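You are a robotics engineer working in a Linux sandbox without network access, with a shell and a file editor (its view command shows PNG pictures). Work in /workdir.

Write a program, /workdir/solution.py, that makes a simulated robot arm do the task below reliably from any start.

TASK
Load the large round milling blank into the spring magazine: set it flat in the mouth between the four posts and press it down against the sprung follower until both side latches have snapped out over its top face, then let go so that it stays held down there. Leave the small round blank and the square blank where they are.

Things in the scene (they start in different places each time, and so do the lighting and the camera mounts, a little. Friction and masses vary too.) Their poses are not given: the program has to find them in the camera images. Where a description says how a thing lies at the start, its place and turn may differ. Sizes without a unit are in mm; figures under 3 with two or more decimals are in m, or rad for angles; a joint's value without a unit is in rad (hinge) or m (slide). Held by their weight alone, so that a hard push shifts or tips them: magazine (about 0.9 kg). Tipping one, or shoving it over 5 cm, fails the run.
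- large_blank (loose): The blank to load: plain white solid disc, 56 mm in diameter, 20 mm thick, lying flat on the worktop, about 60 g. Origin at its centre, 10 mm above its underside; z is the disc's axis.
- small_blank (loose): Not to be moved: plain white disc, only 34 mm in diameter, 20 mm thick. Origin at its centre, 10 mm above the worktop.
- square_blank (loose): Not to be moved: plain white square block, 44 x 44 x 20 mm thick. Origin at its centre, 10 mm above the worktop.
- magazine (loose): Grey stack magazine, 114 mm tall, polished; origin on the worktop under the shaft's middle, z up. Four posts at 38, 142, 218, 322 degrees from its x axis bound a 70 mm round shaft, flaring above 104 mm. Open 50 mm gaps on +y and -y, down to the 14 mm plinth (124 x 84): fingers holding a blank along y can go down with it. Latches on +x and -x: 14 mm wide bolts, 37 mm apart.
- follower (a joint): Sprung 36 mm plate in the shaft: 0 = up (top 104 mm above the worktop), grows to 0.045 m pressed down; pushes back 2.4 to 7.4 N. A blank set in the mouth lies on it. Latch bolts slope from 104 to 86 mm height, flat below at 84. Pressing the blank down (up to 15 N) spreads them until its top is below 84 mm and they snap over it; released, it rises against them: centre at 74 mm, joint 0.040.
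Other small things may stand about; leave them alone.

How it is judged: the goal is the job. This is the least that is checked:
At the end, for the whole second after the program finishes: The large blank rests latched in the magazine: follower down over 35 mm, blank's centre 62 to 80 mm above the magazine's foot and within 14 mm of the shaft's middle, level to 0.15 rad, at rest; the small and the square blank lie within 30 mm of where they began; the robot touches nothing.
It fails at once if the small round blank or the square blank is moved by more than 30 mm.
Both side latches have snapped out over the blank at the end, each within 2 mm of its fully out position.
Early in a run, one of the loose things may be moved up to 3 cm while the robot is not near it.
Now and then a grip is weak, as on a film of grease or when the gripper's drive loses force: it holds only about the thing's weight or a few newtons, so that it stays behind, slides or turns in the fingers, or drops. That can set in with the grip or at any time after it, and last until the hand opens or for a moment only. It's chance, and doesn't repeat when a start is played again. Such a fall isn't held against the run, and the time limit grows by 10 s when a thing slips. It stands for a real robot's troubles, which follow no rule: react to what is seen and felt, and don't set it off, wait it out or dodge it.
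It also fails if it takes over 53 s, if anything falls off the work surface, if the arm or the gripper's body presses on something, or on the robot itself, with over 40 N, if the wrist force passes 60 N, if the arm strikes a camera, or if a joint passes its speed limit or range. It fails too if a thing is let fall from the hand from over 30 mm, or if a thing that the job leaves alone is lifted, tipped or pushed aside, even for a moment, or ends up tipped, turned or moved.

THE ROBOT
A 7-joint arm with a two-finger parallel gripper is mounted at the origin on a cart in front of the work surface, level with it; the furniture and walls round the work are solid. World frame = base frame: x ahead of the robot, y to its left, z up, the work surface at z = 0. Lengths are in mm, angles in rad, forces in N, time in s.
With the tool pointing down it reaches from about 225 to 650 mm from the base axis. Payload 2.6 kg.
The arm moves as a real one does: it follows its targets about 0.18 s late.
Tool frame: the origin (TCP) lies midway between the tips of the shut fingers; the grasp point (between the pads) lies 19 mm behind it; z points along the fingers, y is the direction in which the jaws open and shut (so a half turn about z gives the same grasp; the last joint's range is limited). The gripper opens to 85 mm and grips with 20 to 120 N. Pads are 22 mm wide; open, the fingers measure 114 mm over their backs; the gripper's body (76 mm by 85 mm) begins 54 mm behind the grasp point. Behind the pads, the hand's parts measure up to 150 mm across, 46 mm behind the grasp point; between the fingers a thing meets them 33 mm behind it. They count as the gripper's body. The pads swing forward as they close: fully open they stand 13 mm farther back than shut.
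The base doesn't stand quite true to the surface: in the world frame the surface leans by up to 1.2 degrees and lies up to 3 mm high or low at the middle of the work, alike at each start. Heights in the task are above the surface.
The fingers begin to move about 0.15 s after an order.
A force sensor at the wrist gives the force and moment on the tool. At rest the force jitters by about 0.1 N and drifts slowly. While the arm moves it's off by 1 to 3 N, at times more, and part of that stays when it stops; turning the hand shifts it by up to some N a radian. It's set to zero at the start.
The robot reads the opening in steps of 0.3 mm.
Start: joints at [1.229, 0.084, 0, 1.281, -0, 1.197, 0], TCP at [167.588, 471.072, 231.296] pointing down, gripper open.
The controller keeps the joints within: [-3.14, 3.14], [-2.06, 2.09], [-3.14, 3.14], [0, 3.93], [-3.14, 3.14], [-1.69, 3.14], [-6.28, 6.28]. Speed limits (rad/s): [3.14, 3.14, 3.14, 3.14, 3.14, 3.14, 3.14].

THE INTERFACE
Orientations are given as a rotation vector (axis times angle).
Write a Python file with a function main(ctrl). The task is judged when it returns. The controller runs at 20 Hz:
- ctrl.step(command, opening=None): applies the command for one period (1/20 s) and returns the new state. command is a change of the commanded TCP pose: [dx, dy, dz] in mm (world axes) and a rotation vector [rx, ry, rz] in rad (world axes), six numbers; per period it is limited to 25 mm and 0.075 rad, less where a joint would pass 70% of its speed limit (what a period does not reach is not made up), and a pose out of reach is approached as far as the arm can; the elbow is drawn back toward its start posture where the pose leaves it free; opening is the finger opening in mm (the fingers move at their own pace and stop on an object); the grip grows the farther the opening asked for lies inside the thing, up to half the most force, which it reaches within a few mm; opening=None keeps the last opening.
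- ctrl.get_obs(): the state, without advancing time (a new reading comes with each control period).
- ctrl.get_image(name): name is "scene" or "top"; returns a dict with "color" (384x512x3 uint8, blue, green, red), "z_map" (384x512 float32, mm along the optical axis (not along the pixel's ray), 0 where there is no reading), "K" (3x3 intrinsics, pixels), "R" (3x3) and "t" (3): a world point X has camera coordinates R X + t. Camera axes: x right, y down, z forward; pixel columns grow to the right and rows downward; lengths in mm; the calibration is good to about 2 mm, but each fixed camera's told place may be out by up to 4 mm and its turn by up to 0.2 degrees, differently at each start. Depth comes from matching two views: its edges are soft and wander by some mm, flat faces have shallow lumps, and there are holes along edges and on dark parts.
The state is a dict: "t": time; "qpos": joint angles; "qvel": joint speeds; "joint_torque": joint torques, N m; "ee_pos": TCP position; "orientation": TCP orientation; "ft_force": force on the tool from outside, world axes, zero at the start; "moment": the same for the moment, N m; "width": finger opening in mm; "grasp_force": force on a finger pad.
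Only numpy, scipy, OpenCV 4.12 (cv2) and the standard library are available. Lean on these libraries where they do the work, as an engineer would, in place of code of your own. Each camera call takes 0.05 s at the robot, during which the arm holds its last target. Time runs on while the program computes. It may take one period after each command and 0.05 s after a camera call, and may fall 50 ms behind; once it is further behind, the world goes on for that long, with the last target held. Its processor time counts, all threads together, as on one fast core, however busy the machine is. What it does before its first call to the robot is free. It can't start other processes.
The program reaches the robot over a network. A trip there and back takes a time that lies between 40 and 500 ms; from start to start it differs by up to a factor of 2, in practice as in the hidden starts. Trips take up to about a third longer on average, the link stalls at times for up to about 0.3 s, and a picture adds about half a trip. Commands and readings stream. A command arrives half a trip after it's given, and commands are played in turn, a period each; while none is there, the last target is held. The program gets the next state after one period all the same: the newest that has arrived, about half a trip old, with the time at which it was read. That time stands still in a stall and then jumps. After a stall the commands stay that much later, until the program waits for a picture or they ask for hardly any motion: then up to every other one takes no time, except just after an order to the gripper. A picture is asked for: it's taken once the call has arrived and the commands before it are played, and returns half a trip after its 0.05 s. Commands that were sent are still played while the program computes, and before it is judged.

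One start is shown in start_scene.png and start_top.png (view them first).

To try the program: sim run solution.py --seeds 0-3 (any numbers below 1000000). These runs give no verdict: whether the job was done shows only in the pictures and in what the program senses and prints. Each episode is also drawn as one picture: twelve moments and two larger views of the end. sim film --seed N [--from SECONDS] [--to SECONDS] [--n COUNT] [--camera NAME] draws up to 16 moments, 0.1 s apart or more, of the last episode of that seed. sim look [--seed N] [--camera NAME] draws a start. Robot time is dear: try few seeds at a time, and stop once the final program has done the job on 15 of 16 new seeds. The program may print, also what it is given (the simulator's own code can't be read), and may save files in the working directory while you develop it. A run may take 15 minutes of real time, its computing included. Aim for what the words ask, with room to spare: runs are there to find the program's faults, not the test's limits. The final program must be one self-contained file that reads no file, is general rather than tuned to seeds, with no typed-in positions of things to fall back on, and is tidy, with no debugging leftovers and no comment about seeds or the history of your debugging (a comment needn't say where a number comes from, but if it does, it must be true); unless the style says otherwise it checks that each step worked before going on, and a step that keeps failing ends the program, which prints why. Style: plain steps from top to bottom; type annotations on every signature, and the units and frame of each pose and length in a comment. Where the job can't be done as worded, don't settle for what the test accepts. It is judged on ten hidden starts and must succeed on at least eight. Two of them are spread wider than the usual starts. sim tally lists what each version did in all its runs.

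```bash
cd /workdir; ls -la; sim --help; nproc; python3 -V
```

View /workdir/start_scene.png

View /workdir/start_top.png

```text
total 644
drwxr-xr-x  3 agent agent   4096 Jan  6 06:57 .
drwxr-xr-x 23 root  root    4096 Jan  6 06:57 ..
drwxr-xr-x  2 agent agent   4096 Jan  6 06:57 pics
-rw-r--r--  1 agent agent 295397 Jan  1  1970 start_scene.png
-rw-r--r--  1 agent agent 345747 Jan  1  1970 start_top.png
usage: sim [-h] {run,look,film,tally} ...

positional arguments:
  {run,look,film,tally}

options:
  -h, --help            show this help message and exit
4
Python 3.13.15
```

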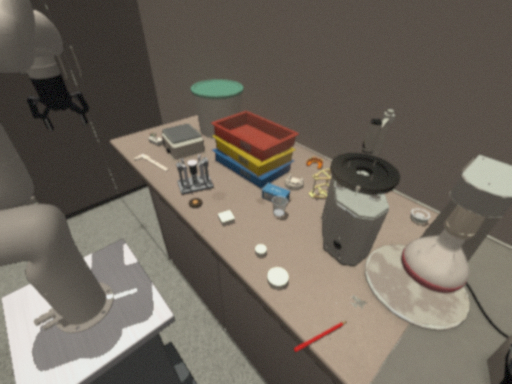

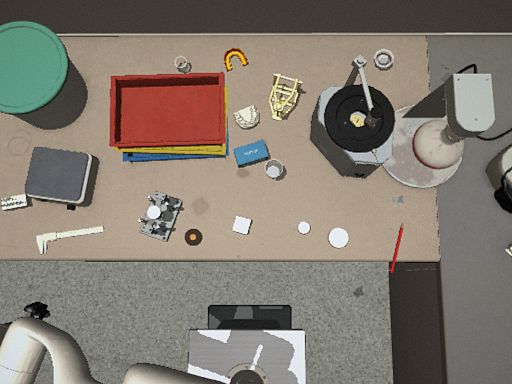

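```bash
cd /workdir; for c in run look film tally; do sim $c --help; done; ls -la pics; python3 -c "import cv2,scipy,numpy;print(cv2.__version__,scipy.__version__,numpy.__version__)"; python3 -c "import matplotlib"
```

```text
usage: sim run [-h] [--seeds SEEDS] [--film] program

positional arguments:
  program

options:
  -h, --help     show this help message and exit
  --seeds SEEDS
  --film
usage: sim look [-h] [--seed SEED] [--camera CAMERA]

options:
  -h, --help       show this help message and exit
  --seed SEED
  --camera CAMERA
usage: sim film [-h] [--seed SEED] [--from START] [--to STOP] [--n N]
                [--camera CAMERA]

options:
  -h, --help       show this help message and exit
  --seed SEED
  --from START
  --to STOP
  --n N
  --camera CAMERA
usage: sim tally [-h] [program]

positional arguments:
  program

options:
  -h, --help  show this help message and exit
total 8
drwxr-xr-x 2 agent agent 4096 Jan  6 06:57 .
drwxr-xr-x 3 agent agent 4096 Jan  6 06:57 ..
4.12.0 1.16.1 2.3.5
Traceback (most recent call last):
  File "<string>", line 1, in <module>
    import matplotlib
ModuleNotFoundError: No module named 'matplotlib'
```

```bash
cd /workdir; mkdir -p data; cat > probe.py <<'E'
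import numpy as np, pickle, os, time
def main(ctrl):
    o=ctrl.get_obs(); print(o)
    out=[]
    for n in ["top","scene","top","scene","top"]:
        im=ctrl.get_image(n); out.append((n,im)); print(n,ctrl.get_obs()['t'], list(im.keys()))
    for i in range(6):
        print(ctrl.step([0]*6)['t'])
    k=0
    while os.path.exists(f"/workdir/data/p{k}.pkl"): k+=1
    pickle.dump((o,out),open(f"/workdir/data/p{k}.pkl","wb")); print(k)
E
time sim run probe.py --seeds 0-3; ls data pics
```

```text
seed 0: ran (2.94 s)
  peaks (forces smoothed over 0.04 s; joint_speed as a share of its limit): {'wrist_N': 0.02, 'joint_speed': 0.0}
  printed:
    {'t': 0.0, 'qpos': array([ 1.22899839e+00,  8.38000670e-02,  3.18890841e-06,  1.28090104e+00,
           -9.75461252e-08,  1.19709502e+00,  3.08650004e-06]), 'qvel': array([-0.00269578, -0.00112059, -0.0024284 , -0.00016712,  0.00155124,
            0.00349893,  0.00047032]), 'joint_torque': array([  0.10923888, -21.50062468,   0.14815167,  16.27061246,
             0.07673178,  -1.65446246,   0.06191131]), 'ee_pos': array([167.58806939, 471.07385552, 231.29677734]), 'orientation': array([-2.56687384e+00, -1.81128148e+00, -7.47970618e-06]), 'ft_force': array([0., 0., 0.]), 'moment': array([-0.00323093, -0.00208989, -0.00485984]), 'grasp_force': 0.0, 'width': 85.536}
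    top 0.1917 ['color', 'z_map', 'K', 'R', 't']
    scene 0.4417 ['color', 'z_map', 'K', 'R', 't']
    top 0.6917 ['color', 'z_map', 'K', 'R', 't']
    scene 0.95 ['color', 'z_map', 'K', 'R', 't']
    top 1.2 ['color', 'z_map', 'K', 'R', 't']
    1.25
    1.3
    1.35
    1.4
    1.45
    1.5
    2
seed 1: ran (2.68 s)
  peaks (forces smoothed over 0.04 s; joint_speed as a share of its limit): {'wrist_N': 0.02, 'joint_speed': 0.0}
  printed:
    {'t': 0.0, 'qpos': array([ 1.22900037e+00,  8.38018835e-02,  4.24843661e-07,  1.28089907e+00,
            4.62342417e-07,  1.19710026e+00, -8.31053014e-07]), 'qvel': array([-2.28955503e-03, -8.89309927e-05,  2.87157227e-03,  2.23608398e-03,
            1.89994025e-03,  1.39030973e-03,  1.26618283e-03]), 'joint_torque': array([  0.11824905, -21.43358046,   0.18038227,  16.35042112,
             0.13645393,  -1.62871278,   0.06086158]), 'ee_pos': array([167.58761221, 471.07176778, 231.2946359 ]), 'orientation': array([ 2.56687296e+00,  1.81128651e+00, -4.37448133e-06]), 'ft_force': array([0., 0., 0.]), 'moment': array([ 0.00479574, -0.01097242,  0.0032463 ]), 'grasp_force': 0.0, 'width': 85.536}
    top 0.1583 ['color', 'z_map', 'K', 'R', 't']
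    scene 0.3583 ['color', 'z_map', 'K', 'R', 't']
    top 0.5667 ['color', 'z_map', 'K', 'R', 't']
    scene 0.7667 ['color', 'z_map', 'K', 'R', 't']
    top 0.975 ['color', 'z_map', 'K', 'R', 't']
    1.025
    1.075
    1.125
    1.175
    1.2167
    1.275
    0
seed 2: ran (2.83 s)
  peaks (forces smoothed over 0.04 s; joint_speed as a share of its limit): {'wrist_N': 0.02, 'joint_speed': 0.0}
  printed:
    {'t': 0.0, 'qpos': array([ 1.22900304e+00,  8.38019513e-02,  1.69958108e-06,  1.28090086e+00,
           -1.69401794e-06,  1.19710185e+00,  4.89826425e-07]), 'qvel': array([ 1.81385989e-03,  1.01943588e-03,  1.53701433e-03, -2.19232537e-03,
            1.55701177e-03, -2.71266425e-05,  4.07475860e-04]), 'joint_torque': array([ 1.08029374e-01, -2.14951194e+01,  8.01793677e-02,  1.62698812e+01,
            9.50992597e-02, -1.64991227e+00, -1.06076224e-02]), 'ee_pos': array([167.58625742, 471.07240435, 231.29523774]), 'orientation': array([ 2.56686867e+00,  1.81129003e+00, -2.48601231e-06]), 'ft_force': array([0., 0., 0.]), 'moment': array([ 0.00120779,  0.00630112, -0.00343182]), 'grasp_force': 0.0, 'width': 85.536}
    top 0.175 ['color', 'z_map', 'K', 'R', 't']
    scene 0.4 ['color', 'z_map', 'K', 'R', 't']
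    top 0.6417 ['color', 'z_map', 'K', 'R', 't']
    scene 0.875 ['color', 'z_map', 'K', 'R', 't']
    top 1.1083 ['color', 'z_map', 'K', 'R', 't']
    1.15
    1.2
    1.25
    1.3083
    1.3583
    1.4083
    1
seed 3: ran (3.11 s)
  peaks (forces smoothed over 0.04 s; joint_speed as a share of its limit): {'wrist_N': 0.02, 'joint_speed': 0.0}
  printed:
    {'t': 0.0, 'qpos': array([ 1.22900112e+00,  8.38015947e-02, -2.80021289e-07,  1.28090063e+00,
            3.12989412e-06,  1.19709922e+00,  1.11480507e-06]), 'qvel': array([ 3.63810390e-04,  1.56769659e-03, -6.75967895e-04, -1.54553208e-03,
            2.11151802e-04, -2.40856075e-03,  4.52103306e-05]), 'joint_torque': array([  0.17609675, -21.46648925,   0.11518242,  16.20865284,
             0.09335623,  -1.61099811,   0.074854  ]), 'ee_pos': array([167.5872984 , 471.07272633, 231.29552096]), 'orientation': array([-2.56687486e+00, -1.81128232e+00,  2.85345070e-06]), 'ft_force': array([0., 0., 0.]), 'moment': array([-0.00319177, -0.00443714, -0.00678516]), 'grasp_force': 0.0, 'width': 85.536}
    top 0.2083 ['color', 'z_map', 'K', 'R', 't']
    scene 0.4917 ['color', 'z_map', 'K', 'R', 't']
    top 0.775 ['color', 'z_map', 'K', 'R', 't']
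    scene 1.0583 ['color', 'z_map', 'K', 'R', 't']
    top 1.3333 ['color', 'z_map', 'K', 'R', 't']
    1.3917
    1.4333
    1.4917
    1.5417
    1.5833
    1.6333
    3
seed 0 drawn, picture: /workdir/pics/film_4_0.png
seed 1 drawn, picture: /workdir/pics/film_4_1.png
seed 2 drawn, picture: /workdir/pics/film_4_2.png
seed 3 drawn, picture: /workdir/pics/film_4_3.png
4 run
data:
p0.pkl
p1.pkl
p2.pkl
p3.pkl

pics:
film_4_0.png
film_4_1.png
film_4_2.png
film_4_3.png

real	0m15.381s
user	0m0.024s
sys	0m0.004s
```

```bash
cd /workdir; cat > v.py <<'E'
import pickle,numpy as np,cv2
np.set_printoptions(precision=3,suppress=True)
rows=[]
for k in range(4):
    o,out=pickle.load(open(f"data/p{k}.pkl","rb"))
    for n,im in out[:2]:
        print(k,n,im['K'].ravel(),-im['R'].T@im['t'],im['R'][2])
    rows.append(np.hstack([out[0][1]['color'],out[1][1]['color']]))
cv2.imwrite('pics/a.png',np.vstack(rows))
E
python3 v.py
```

View /workdir/pics/a.png

View /workdir/pics/film_4_0.png

```text
0 top [495.09    0.    249.214   0.    495.09  189.217   0.      0.      1.   ] [ 315.618    5.081 1381.146] [ 0.148 -0.021 -0.989]
0 scene [265.975   0.    253.443   0.    265.975 193.126   0.      0.      1.   ] [  95.094 -501.979  609.527] [ 0.534  0.58  -0.615]
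1 top [495.09    0.    249.214   0.    495.09  189.217   0.      0.      1.   ] [ 300.026   -1.144 1407.799] [ 0.168 -0.01  -0.986]
1 scene [265.975   0.    253.443   0.    265.975 193.126   0.      0.      1.   ] [  75.739 -521.613  615.691] [ 0.527  0.575 -0.626]
2 top [495.09    0.    249.214   0.    495.09  189.217   0.      0.      1.   ] [ 313.356   16.563 1383.885] [ 0.173 -0.014 -0.985]
2 scene [265.975   0.    253.443   0.    265.975 193.126   0.      0.      1.   ] [  79.807 -519.838  605.109] [ 0.522  0.585 -0.62 ]
3 top [495.09    0.    249.214   0.    495.09  189.217   0.      0.      1.   ] [ 315.528   -1.754 1403.209] [ 0.156 -0.009 -0.988]
3 scene [265.975   0.    253.443   0.    265.975 193.126   0.      0.      1.   ] [  84.625 -510.336  619.702] [ 0.518  0.594 -0.616]
```

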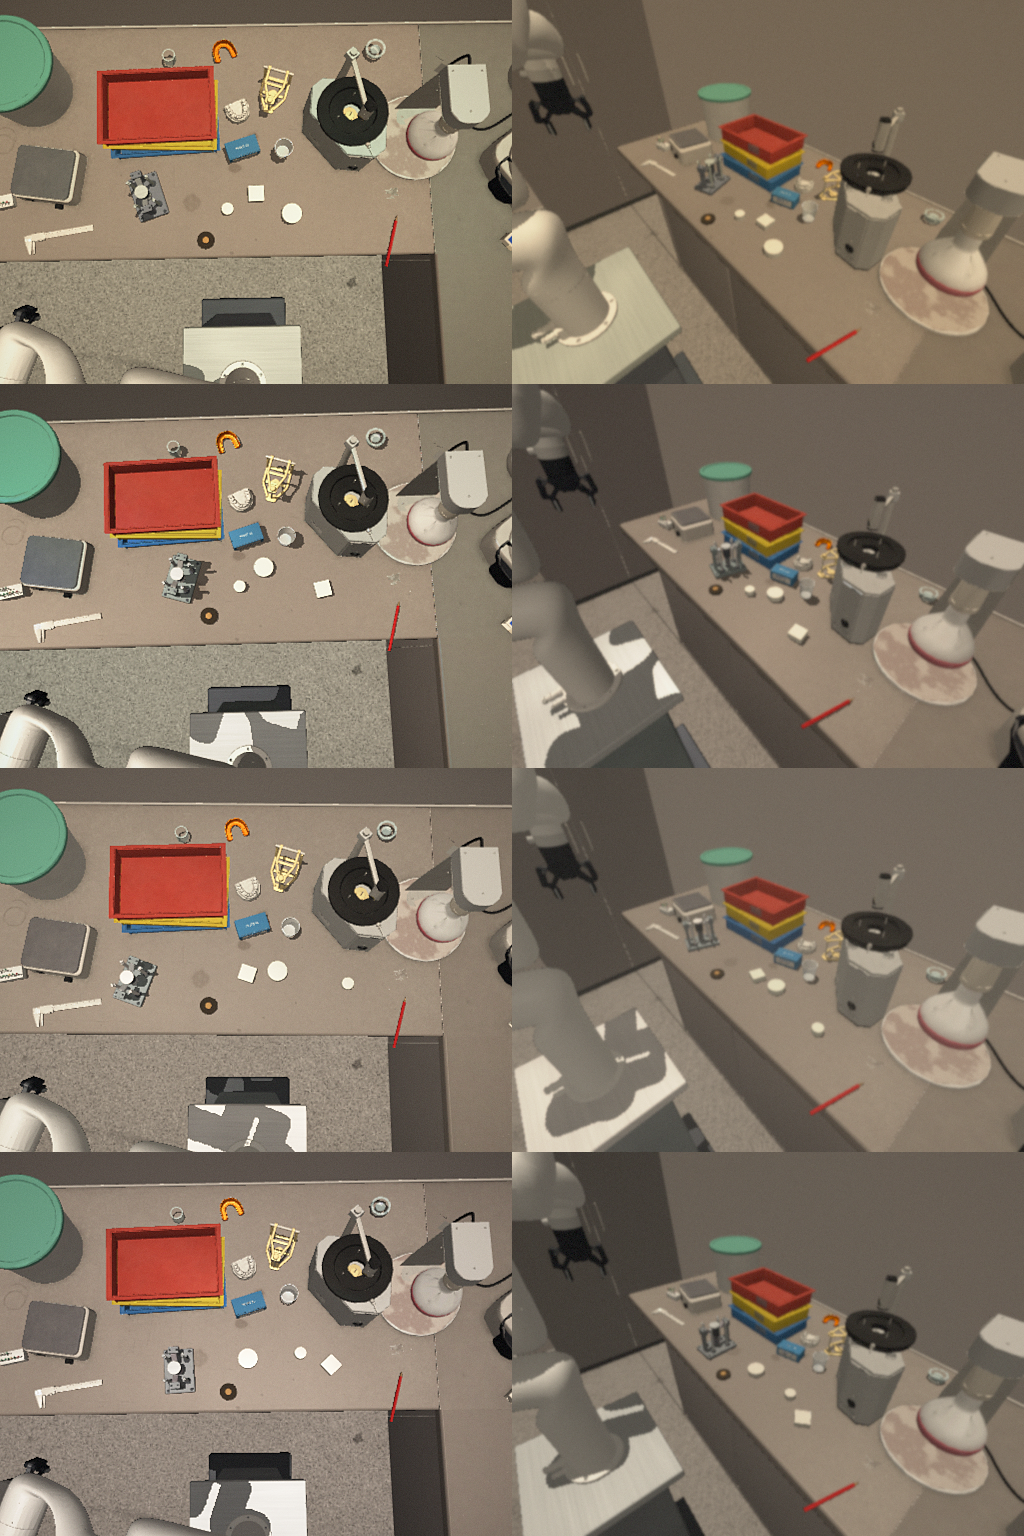

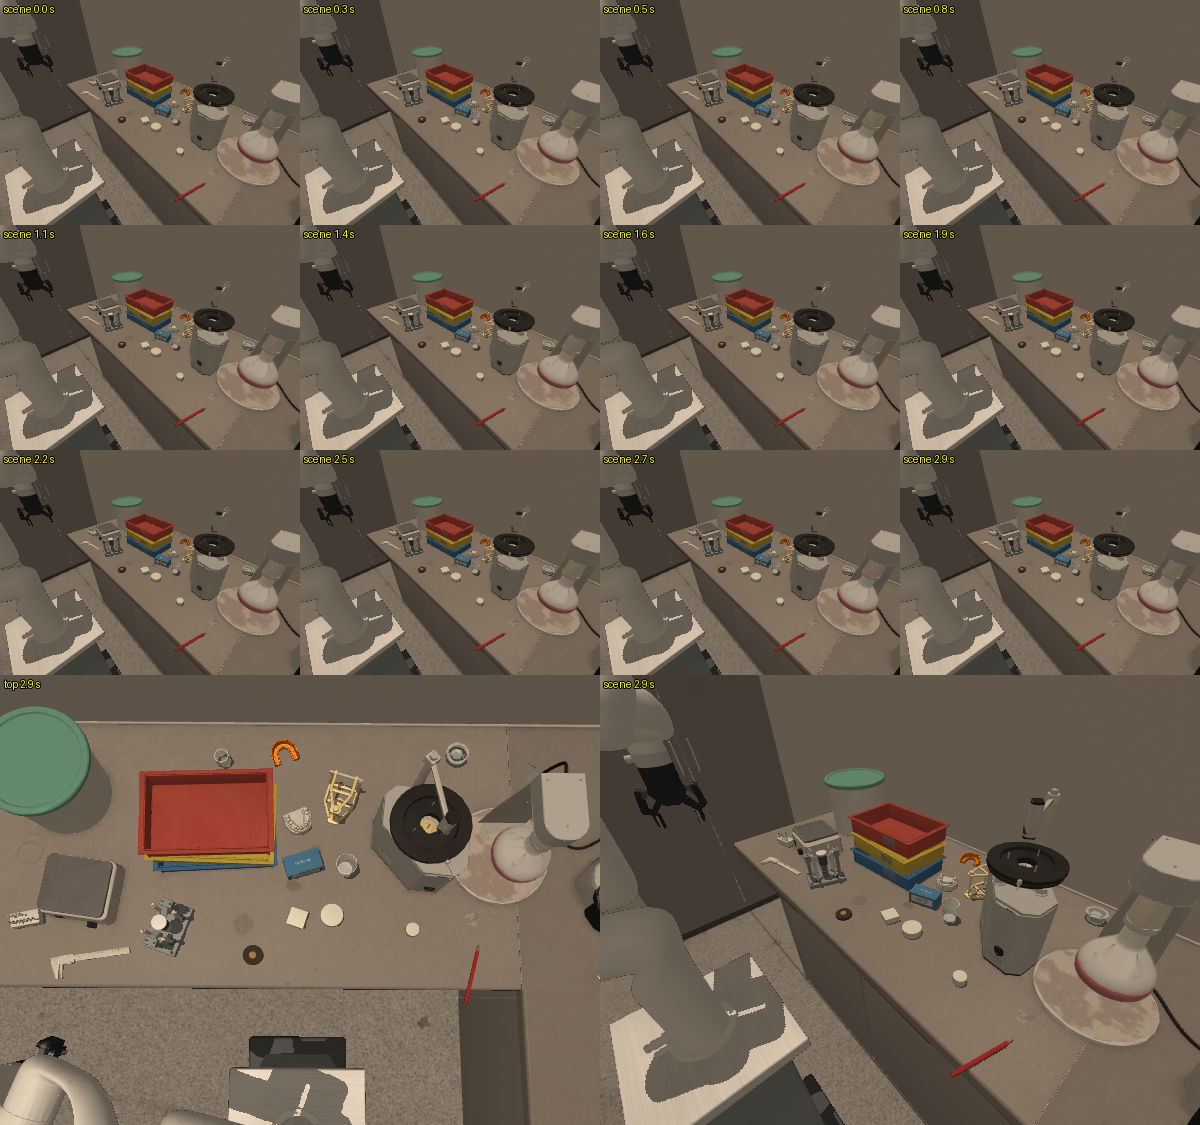

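```bash
cd /workdir; cat > v2.py <<'E'
import pickle,numpy as np,cv2
np.set_printoptions(precision=3,suppress=True,linewidth=200)
def cloud(im):
    z=im['z_map'];v,u=np.indices(z.shape);K=im['K']
    P=np.stack([(u-K[0,2])/K[0,0]*z,(v-K[1,2])/K[1,1]*z,z],-1)
    return (P-im['t'])@im['R']
if __name__=="__main__":
  rows=[]
  C=[(146,195),(182,194),(133,212),(178,218)]
  for k in range(4):
    o,out=pickle.load(open(f"data/p{k}.pkl","rb"))
    u,v=C[k];r=[]
    for i,(n,im) in enumerate([out[0],out[2]]):
        W=cloud(im);h=np.clip((W[...,2]+10)/130*255,0,255).astype(np.uint8)
        h=cv2.applyColorMap(h,cv2.COLORMAP_TURBO);h[im['z_map']==0]=0
        for a in (im['color'],h):
            r.append(cv2.resize(a[v-35:v+35,u-35:u+35],None,fx=5,fy=5,interpolation=cv2.INTER_NEAREST))
    rows.append(np.hstack(r))
  cv2.imwrite('pics/a.png',np.vstack(rows))
  o,out=pickle.load(open(f"data/p1.pkl","rb"))
  r=[]
  for n,im in out[:2]:
        W=cloud(im);h=np.clip((W[...,2]+10)/130*255,0,255).astype(np.uint8)
        h=cv2.applyColorMap(h,cv2.COLORMAP_TURBO);h[im['z_map']==0]=0
        r.append(cv2.resize(np.hstack([im['color'][80:300,100:400],h[80:300,100:400]]),None,fx=2.5,fy=2.5,interpolation=cv2.INTER_NEAREST))
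  cv2.imwrite('pics/b.png',np.vstack(r))
E
python3 v2.py
```

View /workdir/pics/a.png

View /workdir/pics/b.png

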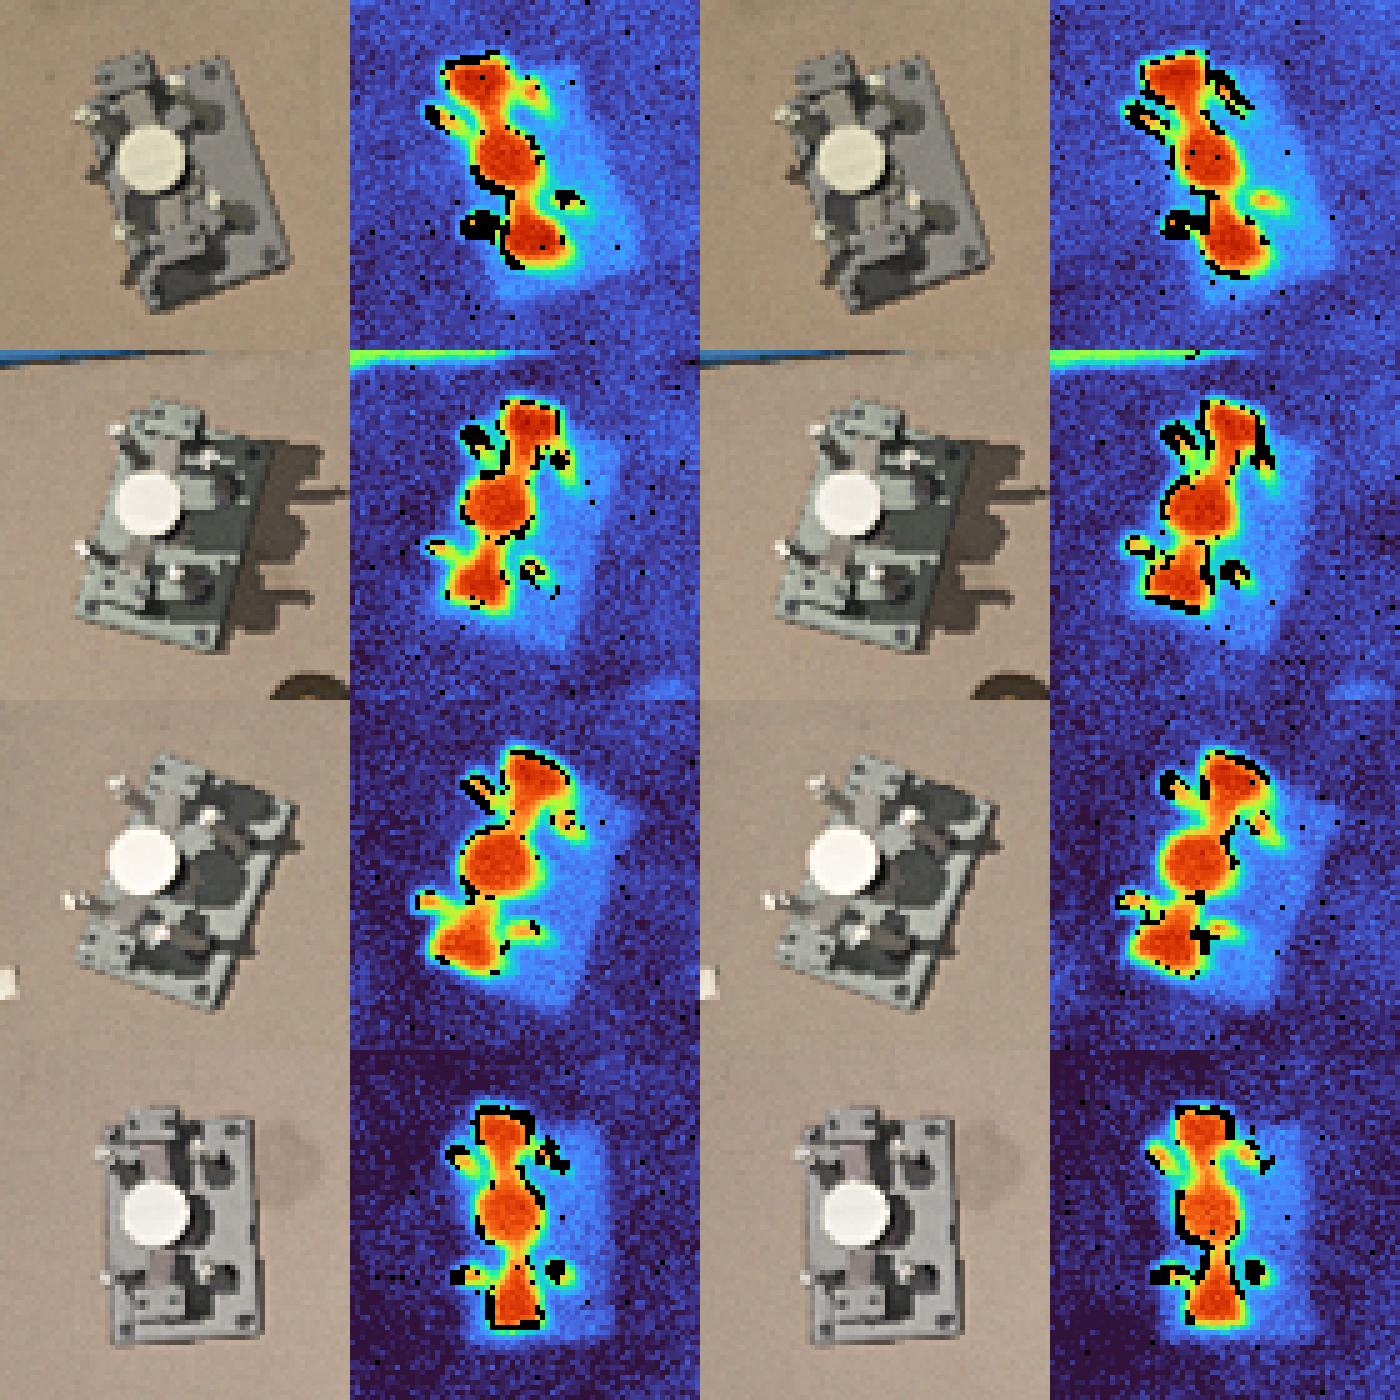

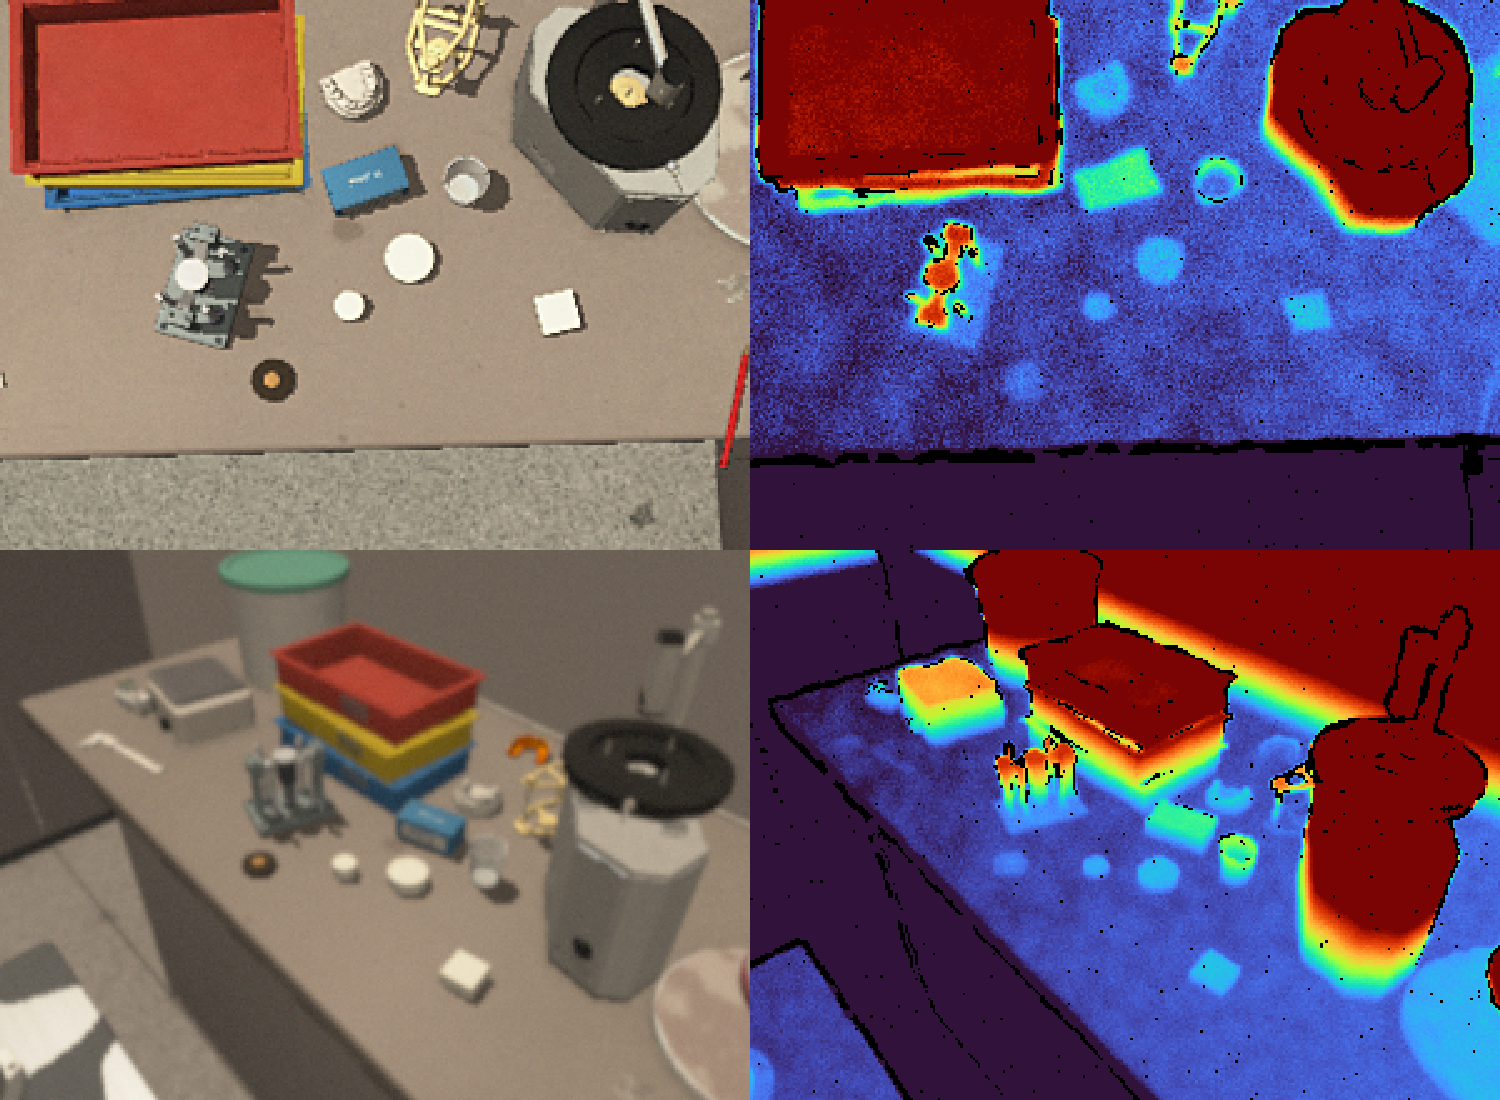

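```bash
cd /workdir; cat > v3.py <<'E'
import pickle,numpy as np,cv2
from v2 import cloud
from scipy.optimize import least_squares
def plane(im):
    W=cloud(im)[im['z_map']>0]
    m=(W[:,0]>330)&(W[:,0]<620)&(abs(W[:,1])<380)&(abs(W[:,2])<18)
    P=W[m];A=np.c_[P[:,0]-450,P[:,1],np.ones(len(P))]
    k=np.ones(len(P),bool)
    for i in range(6):
        c=np.linalg.lstsq(A[k],P[k,2],rcond=None)[0];r=P[:,2]-A@c;k=abs(r)<2*r[k].std()+.3
    return c,r[k].std()
def ortho(im,c,h):
    X,Y=np.meshgrid(np.arange(620,300,-1.),np.arange(400,-350,-1.),indexing='ij')
    P=np.stack([X,Y,c[0]*(X-450)+c[1]*Y+c[2]+h],-1)@im['R'].T+im['t'];p=P@im['K'].T
    return cv2.remap(im['color'],(p[...,0]/p[...,2]).astype('f4'),(p[...,1]/p[...,2]).astype('f4'),cv2.INTER_CUBIC)
if __name__=="__main__":
  rows=[]
  for k in range(4):
    o,out=pickle.load(open(f"data/p{k}.pkl","rb"))
    r=[]
    for n,im in out[:4]:
        c,s=plane(im);print(k,n,np.degrees(c[:2]),c[2].round(2),s.round(2))
        r.append(ortho(im,c,20))
    rows.append(np.hstack(r[:2]))
  cv2.imwrite('pics/a.png',np.vstack(rows))
E
python3 v3.py
```

View /workdir/pics/a.png

```text
0 top [ 0.243 -0.59 ] 2.19 2.71
0 scene [ 0.317 -0.578] -1.44 1.27
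0 top [ 0.458 -0.58 ] 1.99 2.69
0 scene [ 0.315 -0.598] -1.46 1.27
1 top [ 0.662 -0.638] -1.24 2.9
1 scene [ 0.406 -0.577] -0.13 1.29
1 top [ 0.457 -0.703] -1.33 2.82
1 scene [ 0.476 -0.578] -0.19 1.25
2 top [ 0.276 -0.756] -0.79 2.71
2 scene [ 0.172 -0.568] 1.5 1.23
2 top [ 0.317 -0.741] -0.8 2.77
2 scene [ 0.15  -0.589] 1.48 1.26
3 top [ 0.213 -0.891] -4.09 2.84
3 scene [ 0.265 -0.89 ] -3.22 1.27
3 top [ 0.062 -0.902] -4.16 2.89
3 scene [ 0.266 -0.91 ] -3.2 1.27
```

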